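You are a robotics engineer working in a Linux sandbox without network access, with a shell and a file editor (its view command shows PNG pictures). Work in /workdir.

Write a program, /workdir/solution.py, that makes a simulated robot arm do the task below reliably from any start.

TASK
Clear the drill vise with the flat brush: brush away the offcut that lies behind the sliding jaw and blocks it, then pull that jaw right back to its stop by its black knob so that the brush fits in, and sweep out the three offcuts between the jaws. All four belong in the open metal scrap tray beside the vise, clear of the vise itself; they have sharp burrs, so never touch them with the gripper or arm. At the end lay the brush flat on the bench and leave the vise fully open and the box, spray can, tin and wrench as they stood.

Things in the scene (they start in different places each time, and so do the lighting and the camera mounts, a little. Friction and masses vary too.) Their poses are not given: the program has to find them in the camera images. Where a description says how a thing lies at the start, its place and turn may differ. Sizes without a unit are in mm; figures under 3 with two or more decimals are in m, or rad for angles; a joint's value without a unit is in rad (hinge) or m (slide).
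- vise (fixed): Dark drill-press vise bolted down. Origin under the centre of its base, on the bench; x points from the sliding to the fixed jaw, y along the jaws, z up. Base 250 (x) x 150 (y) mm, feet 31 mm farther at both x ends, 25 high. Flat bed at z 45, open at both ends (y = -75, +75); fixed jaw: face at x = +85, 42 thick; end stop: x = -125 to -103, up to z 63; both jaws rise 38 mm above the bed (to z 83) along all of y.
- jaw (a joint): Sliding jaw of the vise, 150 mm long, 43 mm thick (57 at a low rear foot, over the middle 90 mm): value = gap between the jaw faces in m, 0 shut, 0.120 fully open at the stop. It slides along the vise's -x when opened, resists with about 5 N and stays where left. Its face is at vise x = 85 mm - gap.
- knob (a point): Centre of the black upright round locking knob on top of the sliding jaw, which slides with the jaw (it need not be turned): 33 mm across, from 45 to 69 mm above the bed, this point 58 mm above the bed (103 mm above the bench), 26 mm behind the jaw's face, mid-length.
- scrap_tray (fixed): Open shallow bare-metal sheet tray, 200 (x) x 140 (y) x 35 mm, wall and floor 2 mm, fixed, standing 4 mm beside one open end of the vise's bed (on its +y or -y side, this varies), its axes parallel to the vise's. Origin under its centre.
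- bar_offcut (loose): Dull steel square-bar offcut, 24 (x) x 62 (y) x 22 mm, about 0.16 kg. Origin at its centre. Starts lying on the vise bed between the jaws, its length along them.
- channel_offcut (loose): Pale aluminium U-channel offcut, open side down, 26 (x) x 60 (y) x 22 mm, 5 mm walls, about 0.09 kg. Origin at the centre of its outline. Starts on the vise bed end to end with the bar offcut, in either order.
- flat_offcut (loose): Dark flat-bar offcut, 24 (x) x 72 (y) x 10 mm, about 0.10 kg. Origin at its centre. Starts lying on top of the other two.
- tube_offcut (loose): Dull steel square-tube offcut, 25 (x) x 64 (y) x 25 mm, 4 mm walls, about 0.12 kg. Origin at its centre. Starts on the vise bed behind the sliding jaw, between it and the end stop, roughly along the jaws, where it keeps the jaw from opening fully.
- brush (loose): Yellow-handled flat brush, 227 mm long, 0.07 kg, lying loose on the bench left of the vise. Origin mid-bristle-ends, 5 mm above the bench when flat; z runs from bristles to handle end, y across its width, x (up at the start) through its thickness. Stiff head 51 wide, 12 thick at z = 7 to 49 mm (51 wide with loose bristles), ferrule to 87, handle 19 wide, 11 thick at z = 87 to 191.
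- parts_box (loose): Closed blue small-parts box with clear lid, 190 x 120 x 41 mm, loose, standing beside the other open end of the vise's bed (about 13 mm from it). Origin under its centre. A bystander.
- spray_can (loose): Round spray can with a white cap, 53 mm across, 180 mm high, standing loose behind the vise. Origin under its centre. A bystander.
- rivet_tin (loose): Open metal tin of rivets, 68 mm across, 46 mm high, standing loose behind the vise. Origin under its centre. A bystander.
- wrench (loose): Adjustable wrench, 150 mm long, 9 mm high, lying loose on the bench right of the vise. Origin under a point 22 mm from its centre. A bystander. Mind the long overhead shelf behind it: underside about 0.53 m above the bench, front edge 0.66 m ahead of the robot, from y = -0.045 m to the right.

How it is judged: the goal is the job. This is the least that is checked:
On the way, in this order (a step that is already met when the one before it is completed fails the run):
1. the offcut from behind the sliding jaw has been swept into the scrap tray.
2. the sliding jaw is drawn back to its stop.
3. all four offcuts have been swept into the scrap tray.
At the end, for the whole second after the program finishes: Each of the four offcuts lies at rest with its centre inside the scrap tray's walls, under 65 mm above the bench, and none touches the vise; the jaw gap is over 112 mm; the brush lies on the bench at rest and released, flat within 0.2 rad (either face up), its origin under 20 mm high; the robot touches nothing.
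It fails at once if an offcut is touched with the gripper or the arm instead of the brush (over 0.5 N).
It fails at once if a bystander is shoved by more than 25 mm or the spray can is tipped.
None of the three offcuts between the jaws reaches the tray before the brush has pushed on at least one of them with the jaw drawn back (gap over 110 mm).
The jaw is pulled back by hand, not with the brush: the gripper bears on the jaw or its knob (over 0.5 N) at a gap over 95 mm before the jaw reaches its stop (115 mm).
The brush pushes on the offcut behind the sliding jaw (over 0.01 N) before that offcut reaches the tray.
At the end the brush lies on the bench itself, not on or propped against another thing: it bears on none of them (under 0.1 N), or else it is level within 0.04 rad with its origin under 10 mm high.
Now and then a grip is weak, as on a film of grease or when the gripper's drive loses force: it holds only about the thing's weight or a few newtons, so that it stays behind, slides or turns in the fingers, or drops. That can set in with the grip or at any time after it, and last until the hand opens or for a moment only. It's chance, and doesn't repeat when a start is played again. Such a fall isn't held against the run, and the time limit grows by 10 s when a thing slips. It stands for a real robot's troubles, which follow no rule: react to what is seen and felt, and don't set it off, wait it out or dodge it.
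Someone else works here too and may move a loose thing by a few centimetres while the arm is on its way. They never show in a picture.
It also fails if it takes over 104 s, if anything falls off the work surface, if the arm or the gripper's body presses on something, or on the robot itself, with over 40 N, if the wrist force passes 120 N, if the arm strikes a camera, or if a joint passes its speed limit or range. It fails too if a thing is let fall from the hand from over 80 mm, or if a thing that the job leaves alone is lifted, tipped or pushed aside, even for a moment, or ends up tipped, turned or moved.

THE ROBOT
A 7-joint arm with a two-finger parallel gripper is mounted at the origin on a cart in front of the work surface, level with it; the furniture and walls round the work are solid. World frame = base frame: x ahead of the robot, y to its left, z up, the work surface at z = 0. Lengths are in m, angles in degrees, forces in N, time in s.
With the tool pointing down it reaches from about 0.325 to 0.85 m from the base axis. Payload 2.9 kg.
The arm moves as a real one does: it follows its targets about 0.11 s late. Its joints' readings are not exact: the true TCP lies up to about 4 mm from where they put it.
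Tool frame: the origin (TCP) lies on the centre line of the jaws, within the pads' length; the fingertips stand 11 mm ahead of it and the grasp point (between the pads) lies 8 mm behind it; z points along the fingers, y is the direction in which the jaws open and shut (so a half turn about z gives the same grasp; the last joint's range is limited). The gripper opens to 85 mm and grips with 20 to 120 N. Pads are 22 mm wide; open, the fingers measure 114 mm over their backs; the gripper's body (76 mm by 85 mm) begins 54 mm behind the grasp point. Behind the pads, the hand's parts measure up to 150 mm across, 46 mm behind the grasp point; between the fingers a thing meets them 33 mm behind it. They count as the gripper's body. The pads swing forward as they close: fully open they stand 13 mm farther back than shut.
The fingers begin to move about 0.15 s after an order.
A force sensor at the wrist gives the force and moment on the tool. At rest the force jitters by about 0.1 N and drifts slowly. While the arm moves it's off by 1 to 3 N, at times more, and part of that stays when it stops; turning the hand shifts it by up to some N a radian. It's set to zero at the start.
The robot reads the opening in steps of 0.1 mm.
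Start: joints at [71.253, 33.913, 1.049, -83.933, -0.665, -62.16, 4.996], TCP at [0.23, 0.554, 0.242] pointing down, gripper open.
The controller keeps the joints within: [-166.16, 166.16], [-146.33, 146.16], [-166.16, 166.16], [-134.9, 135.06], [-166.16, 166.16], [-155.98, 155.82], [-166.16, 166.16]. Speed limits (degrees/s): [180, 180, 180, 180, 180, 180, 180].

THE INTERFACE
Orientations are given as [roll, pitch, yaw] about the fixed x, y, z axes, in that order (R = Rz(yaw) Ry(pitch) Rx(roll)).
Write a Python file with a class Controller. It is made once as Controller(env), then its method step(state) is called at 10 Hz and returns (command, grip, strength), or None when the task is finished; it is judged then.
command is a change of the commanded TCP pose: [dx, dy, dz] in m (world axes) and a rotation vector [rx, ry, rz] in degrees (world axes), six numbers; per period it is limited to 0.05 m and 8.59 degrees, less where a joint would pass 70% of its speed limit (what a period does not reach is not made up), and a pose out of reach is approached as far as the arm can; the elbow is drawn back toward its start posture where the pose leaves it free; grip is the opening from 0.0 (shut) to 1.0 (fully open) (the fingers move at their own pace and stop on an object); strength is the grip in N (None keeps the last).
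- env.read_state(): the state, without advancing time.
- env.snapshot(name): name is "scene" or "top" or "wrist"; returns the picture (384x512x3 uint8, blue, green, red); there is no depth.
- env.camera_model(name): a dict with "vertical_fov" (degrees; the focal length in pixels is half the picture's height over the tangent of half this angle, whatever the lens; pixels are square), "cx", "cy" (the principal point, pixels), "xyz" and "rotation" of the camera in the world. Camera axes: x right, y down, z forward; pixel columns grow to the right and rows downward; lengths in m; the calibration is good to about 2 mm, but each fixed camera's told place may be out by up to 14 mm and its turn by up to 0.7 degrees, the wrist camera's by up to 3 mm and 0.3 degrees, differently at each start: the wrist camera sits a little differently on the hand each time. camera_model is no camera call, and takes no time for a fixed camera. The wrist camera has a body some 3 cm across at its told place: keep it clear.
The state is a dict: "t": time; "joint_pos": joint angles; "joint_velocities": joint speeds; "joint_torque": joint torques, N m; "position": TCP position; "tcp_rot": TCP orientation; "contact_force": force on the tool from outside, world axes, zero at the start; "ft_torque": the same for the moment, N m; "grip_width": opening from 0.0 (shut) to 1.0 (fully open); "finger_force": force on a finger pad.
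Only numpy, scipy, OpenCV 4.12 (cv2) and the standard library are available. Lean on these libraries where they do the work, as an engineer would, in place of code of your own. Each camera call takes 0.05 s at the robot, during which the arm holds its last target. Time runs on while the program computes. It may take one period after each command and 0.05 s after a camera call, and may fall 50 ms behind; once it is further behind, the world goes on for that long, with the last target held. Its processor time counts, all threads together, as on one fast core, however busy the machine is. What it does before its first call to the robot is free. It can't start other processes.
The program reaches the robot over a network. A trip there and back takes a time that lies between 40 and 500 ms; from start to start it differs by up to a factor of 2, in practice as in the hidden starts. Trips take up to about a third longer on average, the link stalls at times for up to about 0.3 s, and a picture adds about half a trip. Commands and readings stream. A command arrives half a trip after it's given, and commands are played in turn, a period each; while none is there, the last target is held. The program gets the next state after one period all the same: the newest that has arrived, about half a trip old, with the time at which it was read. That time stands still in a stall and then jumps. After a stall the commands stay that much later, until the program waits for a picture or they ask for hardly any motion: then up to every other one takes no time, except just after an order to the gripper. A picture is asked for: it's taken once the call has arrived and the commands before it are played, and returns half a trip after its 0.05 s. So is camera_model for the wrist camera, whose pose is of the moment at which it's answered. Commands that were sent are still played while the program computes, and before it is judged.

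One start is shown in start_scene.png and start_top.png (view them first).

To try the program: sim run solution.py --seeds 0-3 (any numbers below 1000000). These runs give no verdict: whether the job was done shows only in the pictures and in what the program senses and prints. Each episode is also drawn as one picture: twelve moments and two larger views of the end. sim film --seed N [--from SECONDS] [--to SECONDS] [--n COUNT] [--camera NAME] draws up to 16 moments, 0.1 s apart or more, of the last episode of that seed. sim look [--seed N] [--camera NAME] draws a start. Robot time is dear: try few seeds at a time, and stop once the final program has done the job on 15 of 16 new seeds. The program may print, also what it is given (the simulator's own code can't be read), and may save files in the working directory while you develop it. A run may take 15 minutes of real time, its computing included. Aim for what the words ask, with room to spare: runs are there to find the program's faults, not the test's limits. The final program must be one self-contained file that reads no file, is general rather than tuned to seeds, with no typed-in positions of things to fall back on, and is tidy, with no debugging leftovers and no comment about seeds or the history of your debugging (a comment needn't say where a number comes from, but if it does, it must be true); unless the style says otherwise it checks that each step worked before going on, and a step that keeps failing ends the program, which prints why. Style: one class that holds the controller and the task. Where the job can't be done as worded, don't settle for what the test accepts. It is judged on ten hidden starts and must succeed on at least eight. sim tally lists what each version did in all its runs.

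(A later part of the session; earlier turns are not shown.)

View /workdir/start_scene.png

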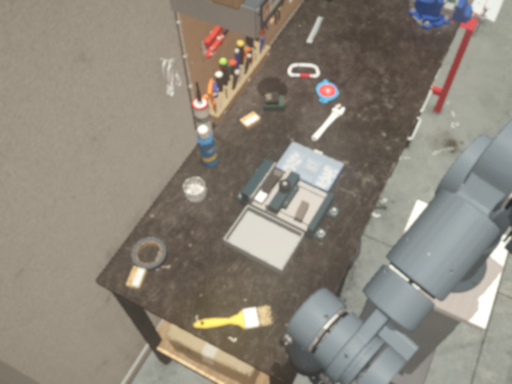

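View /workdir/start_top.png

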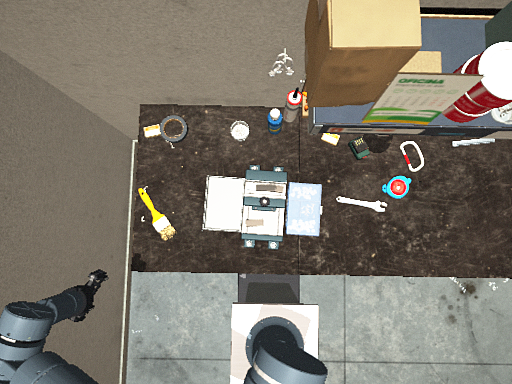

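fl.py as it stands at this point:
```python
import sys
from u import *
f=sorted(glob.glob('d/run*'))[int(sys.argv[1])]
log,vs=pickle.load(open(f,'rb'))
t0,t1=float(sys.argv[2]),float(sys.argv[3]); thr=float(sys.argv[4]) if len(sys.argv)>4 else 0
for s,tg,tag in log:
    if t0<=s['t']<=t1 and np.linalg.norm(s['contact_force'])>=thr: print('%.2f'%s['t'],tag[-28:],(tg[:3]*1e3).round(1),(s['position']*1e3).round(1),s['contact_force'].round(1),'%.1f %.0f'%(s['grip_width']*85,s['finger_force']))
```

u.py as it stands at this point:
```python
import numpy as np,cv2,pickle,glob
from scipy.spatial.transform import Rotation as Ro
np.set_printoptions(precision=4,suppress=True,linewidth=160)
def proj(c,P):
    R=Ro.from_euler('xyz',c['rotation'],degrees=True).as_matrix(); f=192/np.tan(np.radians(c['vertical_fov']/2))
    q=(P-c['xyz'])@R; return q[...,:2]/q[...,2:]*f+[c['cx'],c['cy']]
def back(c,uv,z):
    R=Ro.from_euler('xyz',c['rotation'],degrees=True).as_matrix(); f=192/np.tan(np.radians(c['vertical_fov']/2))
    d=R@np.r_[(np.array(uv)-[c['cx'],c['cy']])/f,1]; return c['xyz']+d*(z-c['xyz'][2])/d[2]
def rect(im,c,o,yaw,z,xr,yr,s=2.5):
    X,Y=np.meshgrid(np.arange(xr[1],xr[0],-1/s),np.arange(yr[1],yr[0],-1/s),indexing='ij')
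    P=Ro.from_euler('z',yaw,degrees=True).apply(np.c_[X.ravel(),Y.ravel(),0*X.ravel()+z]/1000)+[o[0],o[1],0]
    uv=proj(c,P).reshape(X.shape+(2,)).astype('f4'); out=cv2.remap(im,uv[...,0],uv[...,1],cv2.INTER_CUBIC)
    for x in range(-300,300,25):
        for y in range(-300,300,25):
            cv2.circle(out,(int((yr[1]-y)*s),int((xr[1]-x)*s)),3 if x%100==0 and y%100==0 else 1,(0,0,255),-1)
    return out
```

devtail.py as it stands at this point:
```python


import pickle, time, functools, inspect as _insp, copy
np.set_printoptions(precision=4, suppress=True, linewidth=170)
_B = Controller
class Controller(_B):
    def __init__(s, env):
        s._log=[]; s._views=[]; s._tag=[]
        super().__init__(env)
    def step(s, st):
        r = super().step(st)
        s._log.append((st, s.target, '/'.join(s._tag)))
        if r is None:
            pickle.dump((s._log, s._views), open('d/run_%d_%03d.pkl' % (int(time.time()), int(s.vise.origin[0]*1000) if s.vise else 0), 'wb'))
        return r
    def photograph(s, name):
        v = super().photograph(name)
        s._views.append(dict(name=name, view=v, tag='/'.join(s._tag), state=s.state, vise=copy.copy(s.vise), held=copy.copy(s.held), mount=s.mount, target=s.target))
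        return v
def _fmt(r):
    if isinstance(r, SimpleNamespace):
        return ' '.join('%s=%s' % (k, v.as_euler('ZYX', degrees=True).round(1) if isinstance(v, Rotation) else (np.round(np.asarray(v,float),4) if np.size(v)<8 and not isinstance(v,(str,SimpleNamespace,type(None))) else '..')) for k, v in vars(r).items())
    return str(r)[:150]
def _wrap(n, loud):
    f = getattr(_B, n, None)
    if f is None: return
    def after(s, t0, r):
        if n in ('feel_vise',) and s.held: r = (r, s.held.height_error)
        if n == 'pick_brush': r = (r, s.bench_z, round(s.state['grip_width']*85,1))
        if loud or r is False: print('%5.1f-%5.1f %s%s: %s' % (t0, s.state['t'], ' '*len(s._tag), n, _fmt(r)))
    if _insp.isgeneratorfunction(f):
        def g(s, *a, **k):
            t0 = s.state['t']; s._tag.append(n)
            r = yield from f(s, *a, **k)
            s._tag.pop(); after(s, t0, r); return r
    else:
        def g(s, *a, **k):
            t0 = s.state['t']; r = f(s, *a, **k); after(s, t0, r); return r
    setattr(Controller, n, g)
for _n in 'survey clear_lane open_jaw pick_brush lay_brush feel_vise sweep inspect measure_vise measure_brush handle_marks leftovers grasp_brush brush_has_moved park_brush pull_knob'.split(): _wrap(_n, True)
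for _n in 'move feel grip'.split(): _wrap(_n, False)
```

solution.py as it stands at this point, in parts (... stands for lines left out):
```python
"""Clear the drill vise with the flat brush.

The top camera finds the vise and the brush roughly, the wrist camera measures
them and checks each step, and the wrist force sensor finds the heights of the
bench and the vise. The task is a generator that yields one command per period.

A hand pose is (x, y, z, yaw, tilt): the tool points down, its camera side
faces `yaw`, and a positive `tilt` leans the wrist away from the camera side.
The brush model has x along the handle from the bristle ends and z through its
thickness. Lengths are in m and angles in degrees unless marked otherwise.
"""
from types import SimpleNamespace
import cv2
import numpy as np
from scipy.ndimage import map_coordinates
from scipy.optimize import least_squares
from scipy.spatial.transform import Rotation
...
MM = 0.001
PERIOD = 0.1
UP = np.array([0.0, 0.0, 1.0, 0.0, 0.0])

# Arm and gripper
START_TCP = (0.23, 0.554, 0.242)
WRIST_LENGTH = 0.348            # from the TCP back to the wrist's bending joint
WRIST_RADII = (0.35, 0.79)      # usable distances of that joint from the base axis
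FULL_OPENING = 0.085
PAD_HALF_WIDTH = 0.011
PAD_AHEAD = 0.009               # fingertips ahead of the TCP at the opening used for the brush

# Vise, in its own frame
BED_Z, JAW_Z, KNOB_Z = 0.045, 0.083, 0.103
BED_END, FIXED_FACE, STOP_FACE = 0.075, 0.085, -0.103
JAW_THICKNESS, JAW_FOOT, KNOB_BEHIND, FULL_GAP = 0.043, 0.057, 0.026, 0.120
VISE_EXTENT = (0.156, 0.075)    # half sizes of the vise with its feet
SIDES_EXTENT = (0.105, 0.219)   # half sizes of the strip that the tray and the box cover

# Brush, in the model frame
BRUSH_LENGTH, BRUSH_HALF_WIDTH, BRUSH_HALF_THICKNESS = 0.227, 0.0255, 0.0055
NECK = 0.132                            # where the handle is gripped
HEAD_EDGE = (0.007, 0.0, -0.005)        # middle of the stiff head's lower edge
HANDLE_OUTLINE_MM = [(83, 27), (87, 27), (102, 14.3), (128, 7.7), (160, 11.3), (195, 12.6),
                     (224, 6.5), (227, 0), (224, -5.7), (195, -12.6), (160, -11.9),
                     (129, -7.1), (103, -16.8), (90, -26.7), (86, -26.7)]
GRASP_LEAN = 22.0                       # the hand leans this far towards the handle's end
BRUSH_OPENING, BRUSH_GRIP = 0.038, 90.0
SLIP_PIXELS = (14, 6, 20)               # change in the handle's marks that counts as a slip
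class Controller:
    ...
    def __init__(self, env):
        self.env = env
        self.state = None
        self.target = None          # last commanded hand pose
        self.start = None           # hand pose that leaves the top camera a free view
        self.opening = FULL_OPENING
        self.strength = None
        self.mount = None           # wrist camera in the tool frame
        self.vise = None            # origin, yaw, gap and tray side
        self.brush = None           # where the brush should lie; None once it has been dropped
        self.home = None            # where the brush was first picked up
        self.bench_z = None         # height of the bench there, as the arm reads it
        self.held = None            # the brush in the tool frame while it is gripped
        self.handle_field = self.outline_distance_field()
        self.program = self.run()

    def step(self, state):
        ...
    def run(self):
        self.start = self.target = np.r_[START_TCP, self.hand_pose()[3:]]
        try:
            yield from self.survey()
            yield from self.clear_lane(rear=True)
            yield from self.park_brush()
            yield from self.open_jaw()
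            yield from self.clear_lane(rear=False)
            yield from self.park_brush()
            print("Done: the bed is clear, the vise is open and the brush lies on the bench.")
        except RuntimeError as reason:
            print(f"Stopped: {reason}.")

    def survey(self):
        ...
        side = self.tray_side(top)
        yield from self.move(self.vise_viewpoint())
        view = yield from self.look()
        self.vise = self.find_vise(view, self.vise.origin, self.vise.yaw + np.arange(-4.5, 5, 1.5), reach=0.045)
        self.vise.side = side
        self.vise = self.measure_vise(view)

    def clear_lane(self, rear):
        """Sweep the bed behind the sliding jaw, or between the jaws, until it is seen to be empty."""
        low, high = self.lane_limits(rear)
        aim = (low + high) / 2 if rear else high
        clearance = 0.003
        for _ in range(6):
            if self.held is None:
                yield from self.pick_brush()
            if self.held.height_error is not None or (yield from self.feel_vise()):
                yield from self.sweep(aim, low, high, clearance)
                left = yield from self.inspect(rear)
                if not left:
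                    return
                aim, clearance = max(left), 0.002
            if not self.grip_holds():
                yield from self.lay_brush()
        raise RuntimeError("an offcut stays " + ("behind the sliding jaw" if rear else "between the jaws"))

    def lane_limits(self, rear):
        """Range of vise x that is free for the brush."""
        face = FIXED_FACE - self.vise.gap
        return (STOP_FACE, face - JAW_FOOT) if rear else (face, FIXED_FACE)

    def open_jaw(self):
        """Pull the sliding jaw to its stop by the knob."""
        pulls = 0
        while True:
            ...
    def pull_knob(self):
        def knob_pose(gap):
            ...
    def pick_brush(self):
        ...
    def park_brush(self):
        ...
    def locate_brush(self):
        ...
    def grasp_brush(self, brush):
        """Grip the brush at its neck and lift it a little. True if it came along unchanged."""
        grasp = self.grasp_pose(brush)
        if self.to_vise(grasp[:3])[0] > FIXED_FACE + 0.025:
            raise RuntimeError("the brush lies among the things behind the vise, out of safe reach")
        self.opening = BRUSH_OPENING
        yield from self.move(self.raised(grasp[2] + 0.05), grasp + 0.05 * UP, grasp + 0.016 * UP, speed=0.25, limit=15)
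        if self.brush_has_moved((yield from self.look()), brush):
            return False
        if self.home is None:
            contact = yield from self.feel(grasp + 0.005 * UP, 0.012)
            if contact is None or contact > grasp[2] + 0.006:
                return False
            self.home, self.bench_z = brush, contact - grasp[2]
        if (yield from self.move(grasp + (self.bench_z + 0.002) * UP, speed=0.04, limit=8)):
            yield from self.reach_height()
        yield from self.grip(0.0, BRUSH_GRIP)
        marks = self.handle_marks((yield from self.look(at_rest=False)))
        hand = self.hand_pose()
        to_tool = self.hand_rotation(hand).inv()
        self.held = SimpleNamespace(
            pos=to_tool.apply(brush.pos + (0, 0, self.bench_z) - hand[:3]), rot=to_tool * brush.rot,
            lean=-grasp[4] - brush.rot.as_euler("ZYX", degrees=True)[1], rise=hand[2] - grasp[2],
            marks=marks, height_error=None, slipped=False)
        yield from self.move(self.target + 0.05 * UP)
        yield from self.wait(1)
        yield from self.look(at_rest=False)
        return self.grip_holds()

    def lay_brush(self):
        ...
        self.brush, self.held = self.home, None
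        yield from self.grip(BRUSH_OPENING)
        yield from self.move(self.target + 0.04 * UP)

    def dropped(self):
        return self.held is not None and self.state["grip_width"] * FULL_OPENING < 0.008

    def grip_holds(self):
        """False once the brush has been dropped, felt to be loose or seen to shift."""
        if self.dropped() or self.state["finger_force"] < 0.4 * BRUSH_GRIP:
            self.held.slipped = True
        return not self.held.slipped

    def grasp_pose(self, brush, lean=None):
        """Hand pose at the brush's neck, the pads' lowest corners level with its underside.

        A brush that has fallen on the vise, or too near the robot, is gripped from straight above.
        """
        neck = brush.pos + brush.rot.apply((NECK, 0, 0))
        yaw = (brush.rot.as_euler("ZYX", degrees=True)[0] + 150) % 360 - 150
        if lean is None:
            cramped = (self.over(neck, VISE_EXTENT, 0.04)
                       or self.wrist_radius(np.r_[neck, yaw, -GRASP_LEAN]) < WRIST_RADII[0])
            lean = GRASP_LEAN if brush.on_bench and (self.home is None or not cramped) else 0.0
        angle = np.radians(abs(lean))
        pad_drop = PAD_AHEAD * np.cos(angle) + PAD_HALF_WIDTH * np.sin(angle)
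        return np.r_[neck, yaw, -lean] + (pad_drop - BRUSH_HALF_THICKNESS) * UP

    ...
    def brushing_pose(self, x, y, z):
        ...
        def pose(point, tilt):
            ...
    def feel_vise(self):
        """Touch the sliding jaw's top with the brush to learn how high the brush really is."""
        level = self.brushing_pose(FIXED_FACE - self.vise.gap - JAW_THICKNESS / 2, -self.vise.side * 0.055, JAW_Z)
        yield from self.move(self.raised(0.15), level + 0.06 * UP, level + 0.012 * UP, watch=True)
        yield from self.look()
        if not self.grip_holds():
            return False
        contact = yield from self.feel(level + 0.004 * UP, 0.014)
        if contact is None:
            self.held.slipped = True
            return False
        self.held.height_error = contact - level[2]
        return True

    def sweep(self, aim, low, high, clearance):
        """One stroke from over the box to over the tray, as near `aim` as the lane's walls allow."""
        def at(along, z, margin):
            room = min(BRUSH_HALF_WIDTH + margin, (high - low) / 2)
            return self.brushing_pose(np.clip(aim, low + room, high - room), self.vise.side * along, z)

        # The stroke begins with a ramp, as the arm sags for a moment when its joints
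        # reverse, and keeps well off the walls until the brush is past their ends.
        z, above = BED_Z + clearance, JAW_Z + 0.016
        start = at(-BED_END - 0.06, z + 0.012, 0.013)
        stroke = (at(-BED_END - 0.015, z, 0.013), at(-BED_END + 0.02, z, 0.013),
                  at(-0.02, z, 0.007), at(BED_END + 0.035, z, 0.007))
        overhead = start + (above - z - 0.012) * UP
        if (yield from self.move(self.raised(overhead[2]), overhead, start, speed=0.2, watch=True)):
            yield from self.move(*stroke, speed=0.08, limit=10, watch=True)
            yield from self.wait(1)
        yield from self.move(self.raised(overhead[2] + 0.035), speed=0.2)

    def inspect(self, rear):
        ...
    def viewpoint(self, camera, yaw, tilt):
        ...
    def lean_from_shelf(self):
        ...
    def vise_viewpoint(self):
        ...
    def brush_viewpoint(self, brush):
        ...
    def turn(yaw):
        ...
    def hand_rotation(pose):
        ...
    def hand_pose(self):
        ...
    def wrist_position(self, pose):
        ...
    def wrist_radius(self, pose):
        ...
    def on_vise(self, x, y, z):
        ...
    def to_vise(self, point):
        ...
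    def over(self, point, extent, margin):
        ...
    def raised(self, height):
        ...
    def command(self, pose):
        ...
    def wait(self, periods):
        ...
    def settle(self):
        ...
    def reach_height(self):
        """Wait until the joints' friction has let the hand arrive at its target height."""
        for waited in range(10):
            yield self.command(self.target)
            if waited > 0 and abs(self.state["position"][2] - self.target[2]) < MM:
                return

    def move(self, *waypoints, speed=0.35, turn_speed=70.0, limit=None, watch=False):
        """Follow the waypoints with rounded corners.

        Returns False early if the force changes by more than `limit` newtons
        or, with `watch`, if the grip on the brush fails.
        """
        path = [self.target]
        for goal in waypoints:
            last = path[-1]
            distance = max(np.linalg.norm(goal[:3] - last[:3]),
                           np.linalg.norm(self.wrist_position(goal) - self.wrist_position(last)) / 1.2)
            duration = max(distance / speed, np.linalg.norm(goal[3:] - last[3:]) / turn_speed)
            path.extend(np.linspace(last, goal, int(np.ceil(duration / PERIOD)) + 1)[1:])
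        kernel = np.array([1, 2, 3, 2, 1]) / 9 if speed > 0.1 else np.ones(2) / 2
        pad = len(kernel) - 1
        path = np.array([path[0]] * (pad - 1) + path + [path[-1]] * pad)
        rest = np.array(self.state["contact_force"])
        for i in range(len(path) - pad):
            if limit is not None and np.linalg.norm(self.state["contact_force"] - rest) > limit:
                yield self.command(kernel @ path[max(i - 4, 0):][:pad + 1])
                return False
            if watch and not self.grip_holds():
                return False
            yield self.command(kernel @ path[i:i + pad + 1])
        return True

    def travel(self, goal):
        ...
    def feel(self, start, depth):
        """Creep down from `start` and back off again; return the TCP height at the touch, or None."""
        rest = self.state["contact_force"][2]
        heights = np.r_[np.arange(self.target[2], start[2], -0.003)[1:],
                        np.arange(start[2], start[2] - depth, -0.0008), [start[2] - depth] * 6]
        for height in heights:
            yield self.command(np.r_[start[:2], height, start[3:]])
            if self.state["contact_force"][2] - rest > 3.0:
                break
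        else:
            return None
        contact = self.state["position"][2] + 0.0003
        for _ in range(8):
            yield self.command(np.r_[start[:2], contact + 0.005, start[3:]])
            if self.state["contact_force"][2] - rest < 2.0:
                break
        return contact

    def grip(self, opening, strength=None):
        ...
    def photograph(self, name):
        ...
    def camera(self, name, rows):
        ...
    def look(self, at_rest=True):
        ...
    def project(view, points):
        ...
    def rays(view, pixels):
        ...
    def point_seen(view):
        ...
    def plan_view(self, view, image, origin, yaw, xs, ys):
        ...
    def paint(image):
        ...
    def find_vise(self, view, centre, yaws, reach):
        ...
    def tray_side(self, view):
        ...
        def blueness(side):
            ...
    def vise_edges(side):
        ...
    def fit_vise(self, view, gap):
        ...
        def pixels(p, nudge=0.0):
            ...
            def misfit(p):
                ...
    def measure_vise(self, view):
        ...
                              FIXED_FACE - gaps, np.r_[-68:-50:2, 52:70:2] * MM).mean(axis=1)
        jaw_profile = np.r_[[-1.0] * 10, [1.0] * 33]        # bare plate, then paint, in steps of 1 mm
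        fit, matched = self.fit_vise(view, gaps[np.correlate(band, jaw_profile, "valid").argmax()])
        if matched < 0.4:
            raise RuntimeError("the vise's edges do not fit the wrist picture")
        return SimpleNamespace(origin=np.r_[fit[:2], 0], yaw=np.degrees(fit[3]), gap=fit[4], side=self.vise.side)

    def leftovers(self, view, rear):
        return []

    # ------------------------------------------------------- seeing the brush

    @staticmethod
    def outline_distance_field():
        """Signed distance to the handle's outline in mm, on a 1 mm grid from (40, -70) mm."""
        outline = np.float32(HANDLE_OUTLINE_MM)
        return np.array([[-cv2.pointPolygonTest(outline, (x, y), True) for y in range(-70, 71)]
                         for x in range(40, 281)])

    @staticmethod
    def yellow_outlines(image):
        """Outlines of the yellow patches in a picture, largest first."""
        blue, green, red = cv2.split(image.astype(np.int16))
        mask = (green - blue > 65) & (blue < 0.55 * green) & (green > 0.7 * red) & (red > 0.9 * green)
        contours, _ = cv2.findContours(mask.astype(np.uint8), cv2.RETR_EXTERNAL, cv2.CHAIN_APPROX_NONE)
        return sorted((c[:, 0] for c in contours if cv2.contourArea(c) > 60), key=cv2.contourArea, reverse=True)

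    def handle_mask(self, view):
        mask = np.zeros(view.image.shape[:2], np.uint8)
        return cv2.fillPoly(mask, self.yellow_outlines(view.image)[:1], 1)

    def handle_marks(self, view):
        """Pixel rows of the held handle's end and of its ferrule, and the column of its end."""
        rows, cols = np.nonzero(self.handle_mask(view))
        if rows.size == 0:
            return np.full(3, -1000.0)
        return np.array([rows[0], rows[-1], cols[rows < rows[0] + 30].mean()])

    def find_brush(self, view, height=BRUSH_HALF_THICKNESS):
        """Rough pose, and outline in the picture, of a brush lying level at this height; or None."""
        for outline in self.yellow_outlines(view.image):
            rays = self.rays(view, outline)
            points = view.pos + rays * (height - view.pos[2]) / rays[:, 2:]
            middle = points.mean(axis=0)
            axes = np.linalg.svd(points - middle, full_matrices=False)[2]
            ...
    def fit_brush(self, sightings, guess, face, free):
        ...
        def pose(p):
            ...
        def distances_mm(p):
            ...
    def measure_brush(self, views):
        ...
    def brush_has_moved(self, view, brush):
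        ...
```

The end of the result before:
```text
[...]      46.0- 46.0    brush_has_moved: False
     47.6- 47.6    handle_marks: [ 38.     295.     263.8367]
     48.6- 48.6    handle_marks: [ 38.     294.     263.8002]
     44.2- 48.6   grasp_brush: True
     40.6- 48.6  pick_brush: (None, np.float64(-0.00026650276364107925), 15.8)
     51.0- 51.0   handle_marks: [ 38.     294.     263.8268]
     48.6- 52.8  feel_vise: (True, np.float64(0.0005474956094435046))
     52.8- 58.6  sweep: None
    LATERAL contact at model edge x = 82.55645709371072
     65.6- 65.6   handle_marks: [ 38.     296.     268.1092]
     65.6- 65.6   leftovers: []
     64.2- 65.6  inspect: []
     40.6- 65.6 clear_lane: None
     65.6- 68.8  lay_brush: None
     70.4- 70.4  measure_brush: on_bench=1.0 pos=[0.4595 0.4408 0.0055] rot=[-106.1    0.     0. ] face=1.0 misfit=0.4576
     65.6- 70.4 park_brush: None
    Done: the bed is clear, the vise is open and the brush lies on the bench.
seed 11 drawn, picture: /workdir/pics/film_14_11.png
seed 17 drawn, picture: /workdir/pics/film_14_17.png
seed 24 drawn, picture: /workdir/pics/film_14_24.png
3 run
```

```bash
cd /workdir; ls d; K=$(ls d/run* | grep -n _632 | tail -1 | cut -d: -f1); K=$((K-1)); python3 fl.py $K 45 48 | cut -c1-130; python3 fl.py $K 8.5 13.5 | cut -c1-130; python3 fl.py $K 14 45 25 | cut -c1-130; sim film --seed 24 --from 46.3 --to 47.8 --n 16 --camera wrist
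```

```text
e1_1799218633183.pkl
e1_1799218718932.pkl
probe_1799217771200.pkl
run_1799219973_610.pkl
run_1799220074_632.pkl
run_1799220377_578.pkl
run_1799220398_555.pkl
run_1799220410_632.pkl
45.10 _lane/pick_brush/grasp_brush [459.6 289.3  28.5] [462. 289.  32.] [ 0.9  0.1 -0.2] 38.1 0
45.19 /pick_brush/grasp_brush/move [459.6 289.3  26.7] [461.1 289.6  30.4] [ 0.6 -0.2 -0. ] 38.1 0
45.52 /pick_brush/grasp_brush/move [459.6 289.3  23.1] [460.5 289.6  29.7] [ 1.2 -0.1  0.1] 38.1 0
45.63 /pick_brush/grasp_brush/move [459.6 289.3  19.5] [460.1 289.2  28.7] [ 1.1 -0.3  0.4] 38.1 0
45.72 /pick_brush/grasp_brush/move [459.6 289.3  15.9] [460.6 289.5  27.4] [ 1.  -0.2  0.1] 38.1 0
45.83 /pick_brush/grasp_brush/move [459.6 289.3  14.1] [460.3 289.4  23.7] [ 1.1 -0.2  0.1] 38.1 0
45.93 _lane/pick_brush/grasp_brush [459.6 289.3  14.1] [459.3 289.2  19.1] [ 0.7 -0.3  0.3] 38.1 0
46.02 _lane/pick_brush/grasp_brush [459.6 289.3  14.1] [459.4 289.1  15.8] [ 0.9 -0.1 -0.1] 38.1 0
46.13 /pick_brush/grasp_brush/grip [459.6 289.3  14.1] [459.3 289.1  13.8] [ 1.   0.  -0.4] 38.1 0
46.23 /pick_brush/grasp_brush/grip [459.6 289.3  14.1] [459.5 289.3  13.8] [ 0.8  0.2 -0.1] 38.1 0
46.23 /pick_brush/grasp_brush/grip [459.6 289.3  14.1] [459.5 289.3  13.8] [ 0.8  0.2 -0.1] 38.1 0
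46.43 /pick_brush/grasp_brush/grip [459.6 289.3  14.1] [459.2 289.6  13.7] [0.8 0.4 0. ] 33.3 0
46.51 /pick_brush/grasp_brush/grip [459.6 289.3  14.1] [459.  289.7  13.6] [ 0.7  0.3 -0.2] 22.2 0
46.63 /pick_brush/grasp_brush/grip [459.6 289.3  14.1] [459.6 289.8  14. ] [0.8 0.2 8.1] 15.8 89
46.73 /pick_brush/grasp_brush/move [459.6 289.3  16.9] [459.5 290.   14. ] [ 0.6 -0.8  9.7] 15.8 90
47.09 /pick_brush/grasp_brush/move [459.6 289.3  25.2] [459.2 289.4  13.4] [0.8 0.5 4. ] 18.7 4
47.17 /pick_brush/grasp_brush/move [459.6 289.3  39.1] [459.3 289.3  13.4] [0.8 0.4 4. ] 18.7 4
47.29 /pick_brush/grasp_brush/move [459.6 289.3  53. ] [459.6 288.9  14.2] [-0.  -0.2 -1.1] 18.7 1
47.39 /pick_brush/grasp_brush/move [459.6 289.3  61.3] [460.6 288.1  22.6] [ 0.8 -0.4 -0.9] 18.7 1
47.48 /pick_brush/grasp_brush/move [459.6 289.3  64.1] [459.6 287.3  34.8] [ 1.7 -0.  -0.7] 7.8 0
47.59 _lane/pick_brush/grasp_brush [459.6 289.3  64.1] [458.9 287.5  52.5] [1.3 0.3 0.6] 0.0 0
47.68 clear_lane/pick_brush/move [459.5 289.6  66.3] [457.8 288.   61.7] [0.7 0.4 0.2] 0.0 0
47.98 clear_lane/pick_brush/move [459.2 290.4  73.1] [459.8 289.5  65.6] [ 1.   0.  -0.1] 0.0 0
8.78 /pick_brush/grasp_brush/feel [455.8 289.6  22.5] [456.9 290.1  30.1] [ 0.9 -0.   0.2] 38.1 0
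8.88 /pick_brush/grasp_brush/feel [455.8 289.6  19.5] [456.8 290.1  29.5] [ 0.9 -0.   0.5] 38.1 0
8.97 /pick_brush/grasp_brush/feel [455.8 289.6  17.5] [456.8 290.   26.5] [0.7 0.4 0.3] 38.1 0
9.08 /pick_brush/grasp_brush/feel [455.8 289.6  16.7] [455.9 289.7  22.3] [ 0.7  0.1 -0.2] 38.1 0
9.18 /pick_brush/grasp_brush/feel [455.8 289.6  15.9] [455.7 289.5  19.1] [1.  0.2 0.1] 38.1 0
9.28 /pick_brush/grasp_brush/feel [455.8 289.6  15.1] [455.7 289.5  17.1] [ 0.9 -0.  -0.3] 38.1 0
9.38 /pick_brush/grasp_brush/feel [455.8 289.6  14.3] [455.9 289.7  16.6] [0.6 0.1 0.3] 38.1 0
9.48 /pick_brush/grasp_brush/feel [455.8 289.6  13.5] [456.1 289.9  16.3] [0.6 0.  0.2] 37.9 0
9.57 /pick_brush/grasp_brush/feel [455.8 289.6  12.7] [456.2 290.1  15.7] [ 0.9 -0.2  0.3] 37.9 0
9.68 /pick_brush/grasp_brush/feel [455.8 289.6  11.9] [456.  290.2  14.7] [ 0.6 -0.2  0.4] 38.1 0
9.78 /pick_brush/grasp_brush/feel [455.8 289.6  11.1] [455.9 290.2  13.8] [ 0.5 -0.3  0.1] 38.1 0
9.86 /pick_brush/grasp_brush/feel [455.8 289.6  10.3] [455.8 290.2  13.1] [ 0.8  0.1 -0.2] 38.1 0
9.98 /pick_brush/grasp_brush/feel [455.8 289.6   9.5] [456.  289.9  12.1] [0.7 0.2 2.4] 38.1 1
10.08 /pick_brush/grasp_brush/feel [455.8 289.6  17.1] [456.1 290.   11.8] [-1.6 -2.1 13.6] 38.1 7
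10.18 /pick_brush/grasp_brush/feel [455.8 289.6  17.1] [456.1 290.   11.6] [-3.4 -3.5 22.1] 38.1 11
10.28 /pick_brush/grasp_brush/feel [455.8 289.6  17.1] [456.1 290.   11.5] [-4.5 -3.4 27.2] 38.1 14
10.38 /pick_brush/grasp_brush/feel [455.8 289.6  17.1] [456.1 289.9  11.7] [-4.3 -0.3 17.7] 38.1 9
10.48 /pick_brush/grasp_brush/feel [455.8 289.6  17.1] [456.1 289.8  11.9] [-2.4  2.   7.8] 38.1 4
10.58 /pick_brush/grasp_brush/feel [455.8 289.6  17.1] [456.1 289.8  11.9] [-2.   2.4  8.2] 38.1 4
10.68 /pick_brush/grasp_brush/feel [455.8 289.6  17.1] [456.1 289.8  11.9] [-1.8  3.4  8.7] 38.1 4
10.77 /pick_brush/grasp_brush/feel [455.8 289.6  17.1] [456.1 289.8  11.9] [-1.7  4.2  9.1] 38.1 4
10.88 /pick_brush/grasp_brush/move [455.8 289.6  15.6] [456.1 289.7  11.9] [-1.2  5.1  9. ] 38.1 4
10.97 /pick_brush/grasp_brush/move [455.8 289.6  14.1] [456.1 289.7  11.9] [-1.   5.8  9.4] 38.1 5
11.06 _lane/pick_brush/grasp_brush [455.8 289.6  14.1] [456.1 289.7  11.9] [-0.8  6.4  9.4] 38.1 5
11.18 _lane/pick_brush/grasp_brush [455.8 289.6  14.1] [456.1 289.7  11.9] [-0.3  6.4  9.8] 38.1 5
11.28 _lane/pick_brush/grasp_brush [455.8 289.6  14.1] [456.  289.9  11.8] [ 0.8  1.3 11.4] 38.1 6
11.38 _lane/pick_brush/grasp_brush [455.8 289.6  14.1] [455.9 289.9  11.8] [ 1.8  0.4 12. ] 38.1 6
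11.48 _lane/pick_brush/grasp_brush [455.8 289.6  14.1] [455.9 289.9  11.8] [ 2.3 -0.4 12.6] 38.1 6
11.58 _lane/pick_brush/grasp_brush [455.8 289.6  14.1] [455.9 289.9  11.8] [ 2.3  0.1 12.7] 38.1 6
11.68 _lane/pick_brush/grasp_brush [455.8 289.6  14.1] [455.9 289.9  11.8] [ 2.2  0.5 13.2] 38.1 6
11.78 _lane/pick_brush/grasp_brush [455.8 289.6  14.1] [455.9 289.9  11.8] [ 2.4  0.7 13.7] 38.1 7
11.88 _lane/pick_brush/grasp_brush [455.8 289.6  14.1] [455.9 289.9  11.8] [ 2.6  0.6 14.3] 38.1 7
11.97 _lane/pick_brush/grasp_brush [455.8 289.6  14.1] [455.9 289.9  11.7] [ 2.8  0.5 14.6] 38.1 7
12.08 /pick_brush/grasp_brush/grip [455.8 289.6  14.1] [455.9 289.9  11.7] [ 3.   0.4 15.3] 38.1 7
12.18 /pick_brush/grasp_brush/grip [455.8 289.6  14.1] [455.9 289.9  11.7] [ 3.3  0.3 15.6] 38.1 8
12.28 /pick_brush/grasp_brush/grip [455.8 289.6  14.1] [455.9 289.9  11.7] [ 3.4  0.2 16. ] 38.1 8
12.38 /pick_brush/grasp_brush/grip [455.8 289.6  14.1] [456.1 289.7  11.9] [ 4.  -1.1 28.1] 33.4 14
12.48 /pick_brush/grasp_brush/grip [455.8 289.6  14.1] [455.7 289.4  12.5] [-6.4 -9.7 59.5] 18.7 35
12.58 /pick_brush/grasp_brush/grip [455.8 289.6  14.1] [455.7 289.2  12.8] [-7.2 -8.4 63.9] 16.1 108
12.68 /pick_brush/grasp_brush/move [455.8 289.6  16.9] [455.7 289.2  12.8] [-7.8 -8.2 65.4] 16.1 108
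12.98 /pick_brush/grasp_brush/move [455.8 289.6  25.2] [455.7 289.2  12.8] [ -7.3 -10.2  67.8] 16.1 108
13.07 /pick_brush/grasp_brush/move [455.8 289.6  39.1] [455.7 289.2  12.8] [-6.9 -9.1 63. ] 16.1 107
13.17 /pick_brush/grasp_brush/move [455.8 289.6  53. ] [455.7 289.2  13.2] [-2.2 -2.1 21.3] 16.1 93
13.28 /pick_brush/grasp_brush/move [455.8 289.6  61.3] [456.4 288.4  18.8] [ 1.7 -0.3 -1.3] 16.0 88
13.38 /pick_brush/grasp_brush/move [455.8 289.6  64.1] [453.6 287.1  32.8] [ 0.  -0.1 -1.6] 16.0 88
13.48 _lane/pick_brush/grasp_brush [455.8 289.6  64.1] [454.6 287.4  50.2] [ 1.8 -0.9  0.7] 16.0 88
38.37 open_jaw/pull_knob/grip [564.9  53.7 103. ] [571.8  50.4 103. ] [ 23.  -13.3  -7.1] 32.0 33
38.47 open_jaw/pull_knob/grip [564.9  53.7 103. ] [571.7  50.4 103. ] [ 25.9 -12.4 -13.2] 32.4 15
picture: /workdir/pics/part_2_24.png
```

```bash
cd /workdir; cat > t4.py <<'E'
from u import *
import solution as S, sys
from types import SimpleNamespace as NS
C=S.Controller(None);rows=[]
for f in sorted(glob.glob('old/run*'))+sorted(glob.glob('d/run*'))[:1]+sorted(glob.glob('d/run*'))[2:]:
    log,vs=pickle.load(open(f,'rb'));r=[]
    sel=[vs[1]]+[v for v in vs if 'inspect' in v['tag']]+[v for v in vs if 'open_jaw' in v['tag']][1:2]
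    for v in sel:
        C.vise=v['vise'] if hasattr(v['vise'],'gap') else vs[2]['vise']
        fit,m=C.fit_vise(v['view'],C.vise.gap)
        p=C.plan_view(v['view'],v['view'].image,fit[:3]+(0,0,.045),np.degrees(fit[3]),np.arange(.11,-.12,-.001),C.vise.side*np.arange(-.09,.13,.001))
        q=cv2.GaussianBlur(p.astype('f4'),(0,0),1.5);w=np.log((q[...,2]+5)/(q[...,0]+5));w-=np.median(w[30:210,20:160][q[30:210,20:160,1]>100])
        r+=[p,cv2.applyColorMap(np.clip(128+w*640,0,255).astype('u1'),cv2.COLORMAP_JET)]
    rows.append(np.hstack(r))
m=np.vstack(rows);cv2.imwrite('m.png',cv2.resize(m,None,fx=1.13,fy=1.13))
E
python3 t4.py
```

View /workdir/m.png

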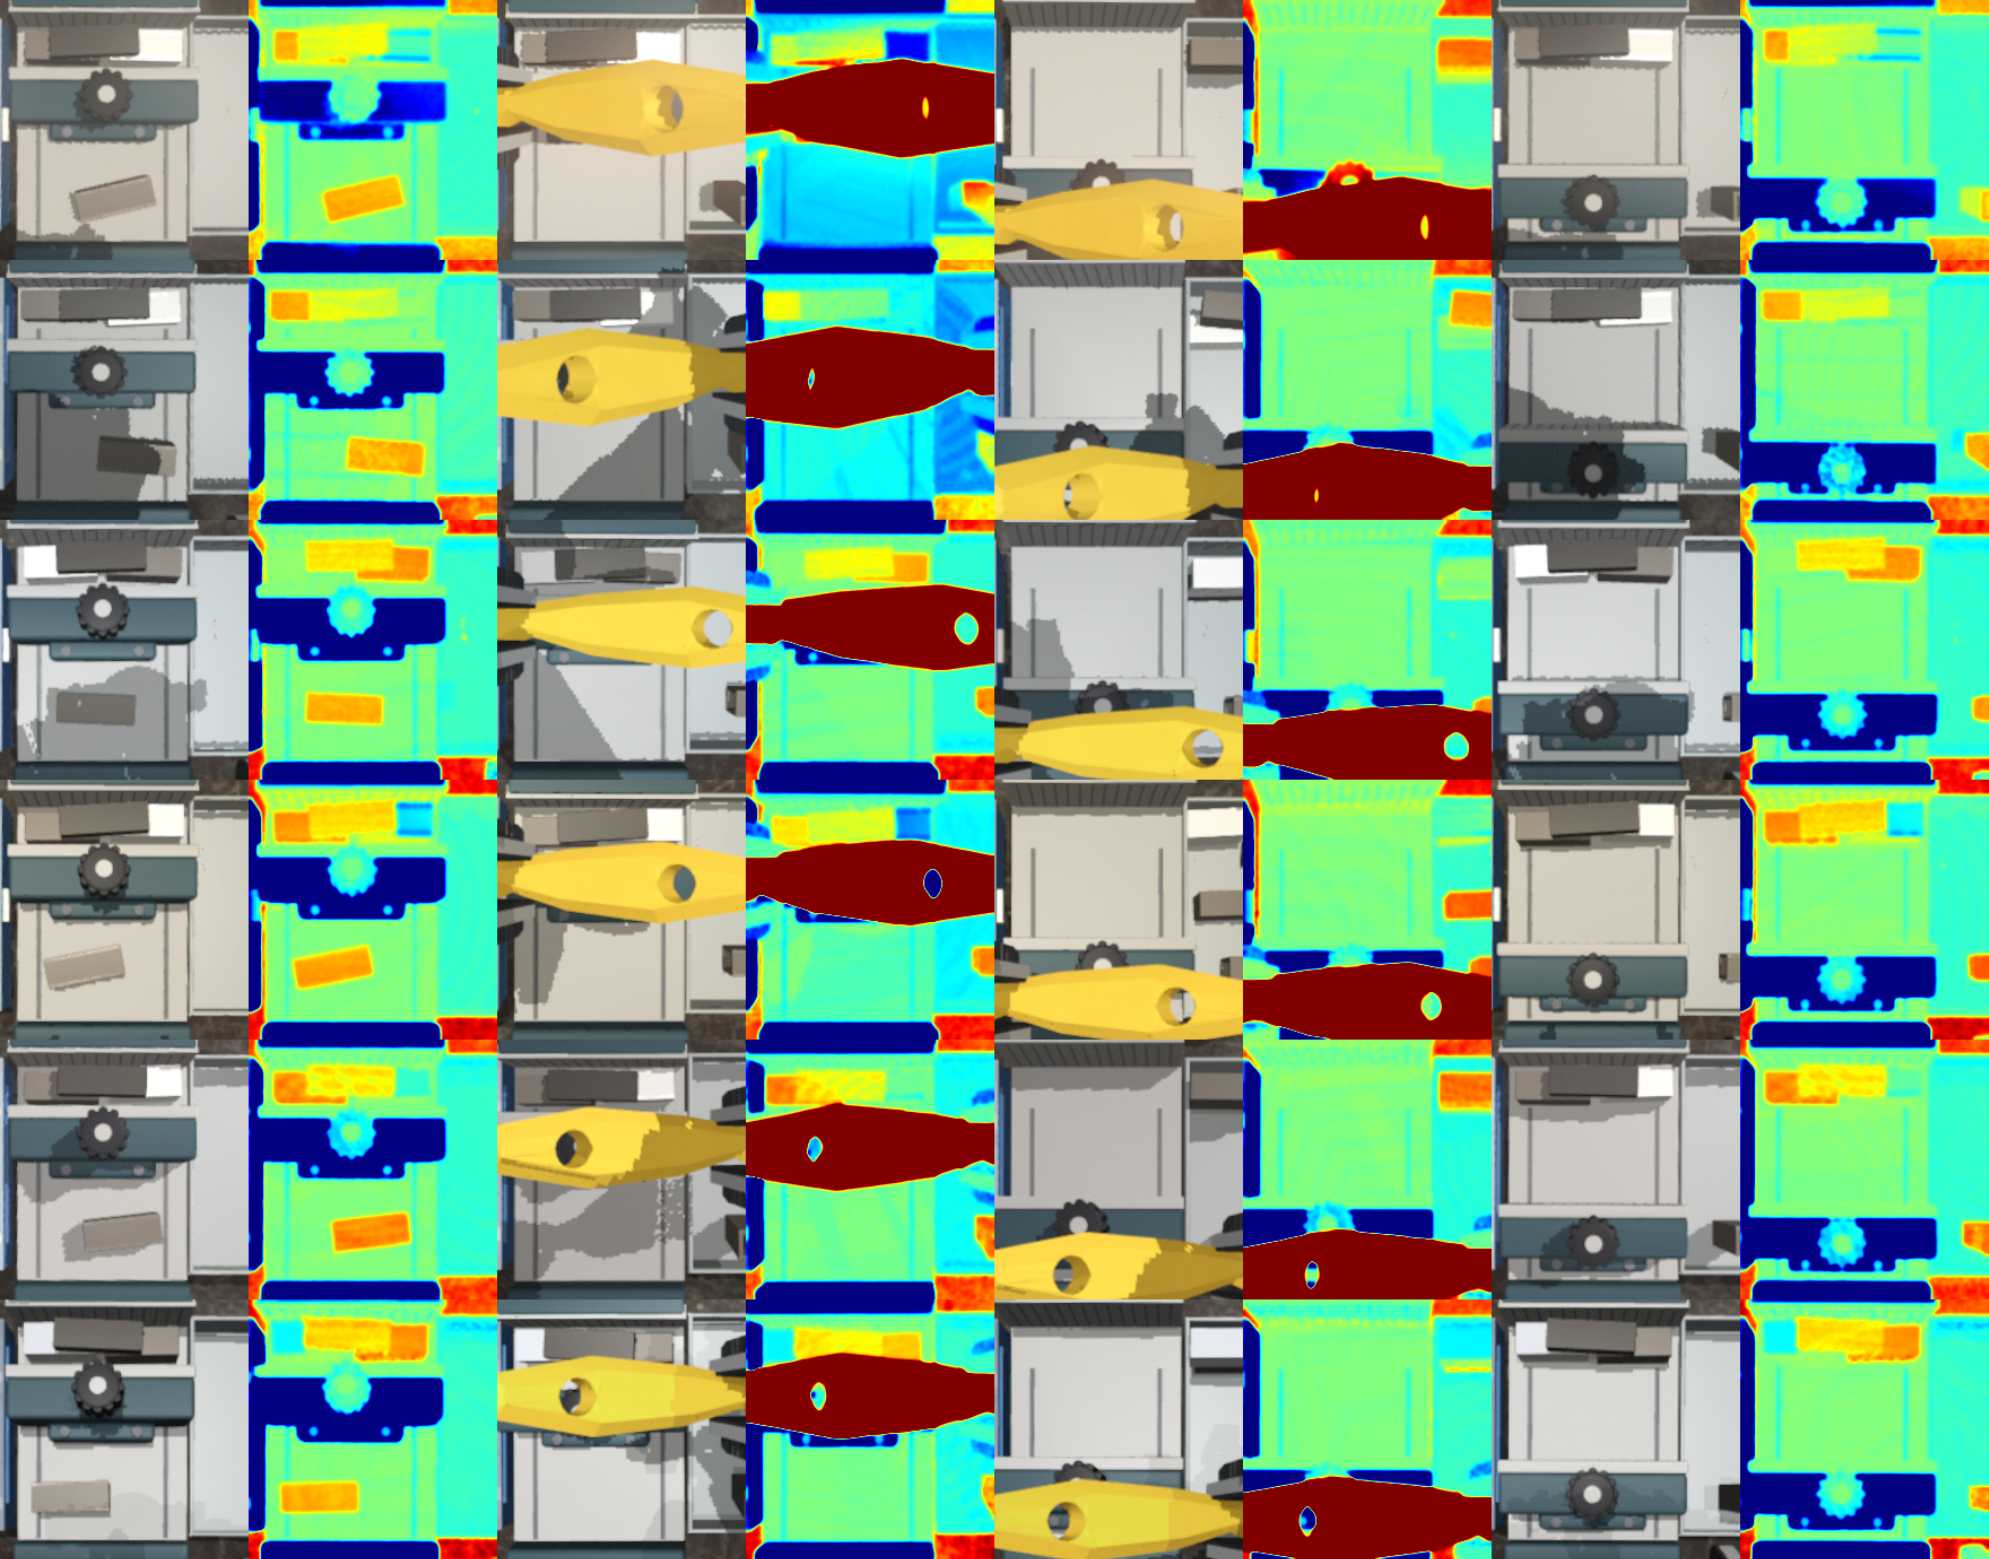

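```bash
cd /workdir; python3 - <<'E'
s=open('solution.py').read()
def rep(a,b):
    global s
    assert s.count(a)==1,a
    s=s.replace(a,b)
def between(a,b,new):
    global s
    i=s.index(a);j=s.index(b,i);s=s[:i]+new+s[j:]
between("    def leftovers","    # ----",'''    def leftovers(self, view, rear):
        """Vise x of each patch of offcut that lies on the lane or reaches back to the bed's end."""
        fit, matched = self.fit_vise(view, self.vise.gap)
        if matched < 0.25:
            fit = np.r_[self.vise.origin, np.radians(self.vise.yaw)]
        xs, ys = np.arange(-130, 131) * MM, np.arange(-100, 121) * MM
        plan = self.plan_view(view, view.image, fit[:3] + (0, 0, BED_Z), np.degrees(fit[3]), xs, self.vise.side * ys)
        blue, green, red = cv2.split(cv2.GaussianBlur(plan.astype(np.float32), (0, 0), 1.2) + 5)
        warmth = np.log(red / blue)
        low, high = self.lane_limits(rear)
        lane = ((xs > low + 0.003) & (xs < high - 0.002))[:, None] & (ys > -BED_END + 0.003)
        if not self.dropped():
            lane &= cv2.dilate((warmth > 0.5).astype(np.uint8), np.ones((15, 15), np.uint8)) == 0
        bed = lane & (ys < BED_END - 0.003)

        def patches(mask):
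            mask = cv2.morphologyEx((mask & lane).astype(np.uint8), cv2.MORPH_OPEN, np.ones((9, 9), np.uint8))
            return [c[:, 0] for c in cv2.findContours(mask, cv2.RETR_EXTERNAL, cv2.CHAIN_APPROX_NONE)[0]]

        # Steel is warmer in colour than the bed, in light and in shadow alike.
        warmer = cv2.morphologyEx(np.maximum(warmth, np.median(warmth[bed]) - 0.01), cv2.MORPH_TOPHAT,
                                  np.ones((45, 81), np.uint8))
        found = [patch for patch in patches(warmer > (0.055 if rear else 0.035))
                 if ys[patch[:, 0].min()] < BED_END + 0.0015]
        if not rear:
            # Aluminium is brighter or bluer than the bed, and of about an offcut's size.
            bright = green / np.percentile(green[bed], 80)
            bluer = warmth < np.median(warmth[bed]) - 0.025
            found += [patch for patch in patches(((bright > 1.08) | (bluer & (bright > 0.9))) & bed)
                      if 300 < cv2.contourArea(patch) < 2800]
        return [xs[0] + patch[:, 1].mean() * MM for patch in found]

''')
between("    def clear_lane","    def lane_limits",'''    def clear_lane(self, rear):
        """Sweep the bed behind the sliding jaw, or between the jaws, and put the brush down."""
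        low, high = self.lane_limits(rear)
        left = [(low + high) / 2 if rear else high]
        strokes = 0
        for _ in range(8):
            if self.held is None:
                yield from self.pick_brush()
            if self.held.height_error is not None or (yield from self.feel_vise()):
                swept = yield from self.sweep(max(left), low, high, clearance=0.002 if strokes else 0.003)
                if swept or self.grip_holds():
                    left = yield from self.inspect(rear)
                    strokes += 1
            if not left or strokes == 4:
                break
            if not self.grip_holds():
                yield from self.lay_brush()
        yield from self.park_brush()
        if left:
            raise RuntimeError("an offcut stays " + ("behind the sliding jaw" if rear else "between the jaws"))

''')
rep('''            yield from self.park_brush()
            yield from self.open_jaw()
            yield from self.clear_lane(rear=False)
            yield from self.park_brush()
''','''            yield from self.open_jaw()
            yield from self.clear_lane(rear=False)
''')
rep('''        if (yield from self.move(self.raised(overhead[2]), overhead, start, speed=0.2, watch=True)):
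            yield from self.move(*stroke, speed=0.08, limit=10, watch=True)
            yield from self.wait(1)
        yield from self.move(self.raised(overhead[2] + 0.035), speed=0.2)
''','''        swept = ((yield from self.move(self.raised(overhead[2]), overhead, start, speed=0.2, watch=True))
                 and (yield from self.move(*stroke, speed=0.08, limit=10, watch=True)))
        yield from self.wait(1)
        yield from self.move(self.raised(overhead[2] + 0.035), speed=0.2)
        return swept
''')
rep('''as near `aim` as the lane's walls allow."""''','''as near `aim` as the lane's walls allow.

        False if it was cut short.
        """''')
rep('''        yield from self.move(self.raised(0.15), level + 0.06 * UP, level + 0.012 * UP, watch=True)
        yield from self.look()
        if not self.grip_holds():
''','''        arrived = yield from self.move(self.raised(0.15), level + 0.06 * UP, level + 0.012 * UP, watch=True)
        yield from self.look(at_rest=arrived)
        if not (arrived and self.grip_holds()):
''')
between("        if self.home is None:\n            contact","        marks = self",'''        self.home = self.home or brush
        if (yield from self.move(grasp + 0.002 * UP, speed=0.04, limit=8)):
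            yield from self.reach_height()
        yield from self.grip(0.0, BRUSH_GRIP)
''')
rep("brush.pos + (0, 0, self.bench_z) - hand[:3]","brush.pos - hand[:3]")
rep("        self.bench_z = None         # height of the bench there, as the arm reads it\n","")
rep('''        yield from self.move(self.target + 0.05 * UP)
        yield from self.wait(1)
        yield from self.look(at_rest=False)
        return self.grip_holds()''','''        lifted = yield from self.move(self.target + 0.05 * UP, watch=True)
        yield from self.wait(1)
        yield from self.look(at_rest=False)
        return lifted and self.grip_holds()''')
between("    def grip_holds","    def grasp_pose",'''    def grip_holds(self):
        """False if the brush has been dropped or seen to shift, or while the fingers' force is weak."""
        return not (self.held.slipped or self.dropped() or self.state["finger_force"] < 0.4 * BRUSH_GRIP)

''')
between("        contact = self.state[\"position\"][2] + 0.0003","    def grip(",'''        contact = self.state["position"][2]
        yield self.command(np.r_[start[:2], contact + 0.008, start[3:]])
        return contact

''')
rep("and back off again;","and back off;")
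rep("the wrist force sensor finds the heights of the\nbench and the vise. The task is a generator that yields one command per period.","the wrist force sensor finds how high the brush\nis over the vise. The task is a generator that yields one command per period.")
rep("turn_speed=70.0, ","");rep("/ turn_speed)","/ TURN_SPEED)")
rep("FULL_OPENING = 0.085\n","TURN_SPEED = 80.0\nFULL_OPENING = 0.085\n")
rep("HEAD_EDGE = (0.007, 0.0, -0.005)        #","HEAD_EDGE = (0.007, 0.001, -0.005)      #")
open('solution.py','w').write(s)
E
sed -i 's/(r, s.bench_z, /(r, /' devtail.py
cat > t5.py <<'E'
from u import *
import solution as S, sys,time
C=S.Controller(None)
for f in sorted(glob.glob('old/run*'))+sorted(glob.glob('d/run*')):
    log,vs=pickle.load(open(f,'rb'));r=[]
    for i,v in enumerate(vs):
        if i==1 or 'inspect' in v['tag'] or 'open_jaw' in v['tag']:
            C.vise=v['vise'] if hasattr(v['vise'],'gap') else vs[2]['vise']
            if 'inspect' not in v['tag']: C.vise=C.measure_vise(v['view'])
            rear=C.vise.gap<.1
            r.append(('S' if i==1 else 'I' if 'inspect' in v['tag'] else 'O')+('r' if rear else 'f')+str((np.array(C.leftovers(v['view'],rear))*1e3).round()))
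    print(f[-12:],*r)
E
python3 t5.py
```

```text
19309432.pkl Sr[-65.] Ir[] Or[] Of[69. 70.] If[]
19329256.pkl Sr[-64.] Ir[] Or[] Of[68. 69.] If[]
9973_610.pkl Sr[-57.] Ir[] Or[] Of[71. 72.] If[]
0074_632.pkl Sr[-64.] Ir[] Or[] Of[71. 73.]
0377_578.pkl Sr[-56.] Ir[] Or[] Of[68. 72.] If[]
0398_555.pkl Sr[-60.] Ir[] Or[] Of[69. 72.] If[]
0410_632.pkl Sr[-65.] Ir[] Or[] Of[70. 73.] If[]
```

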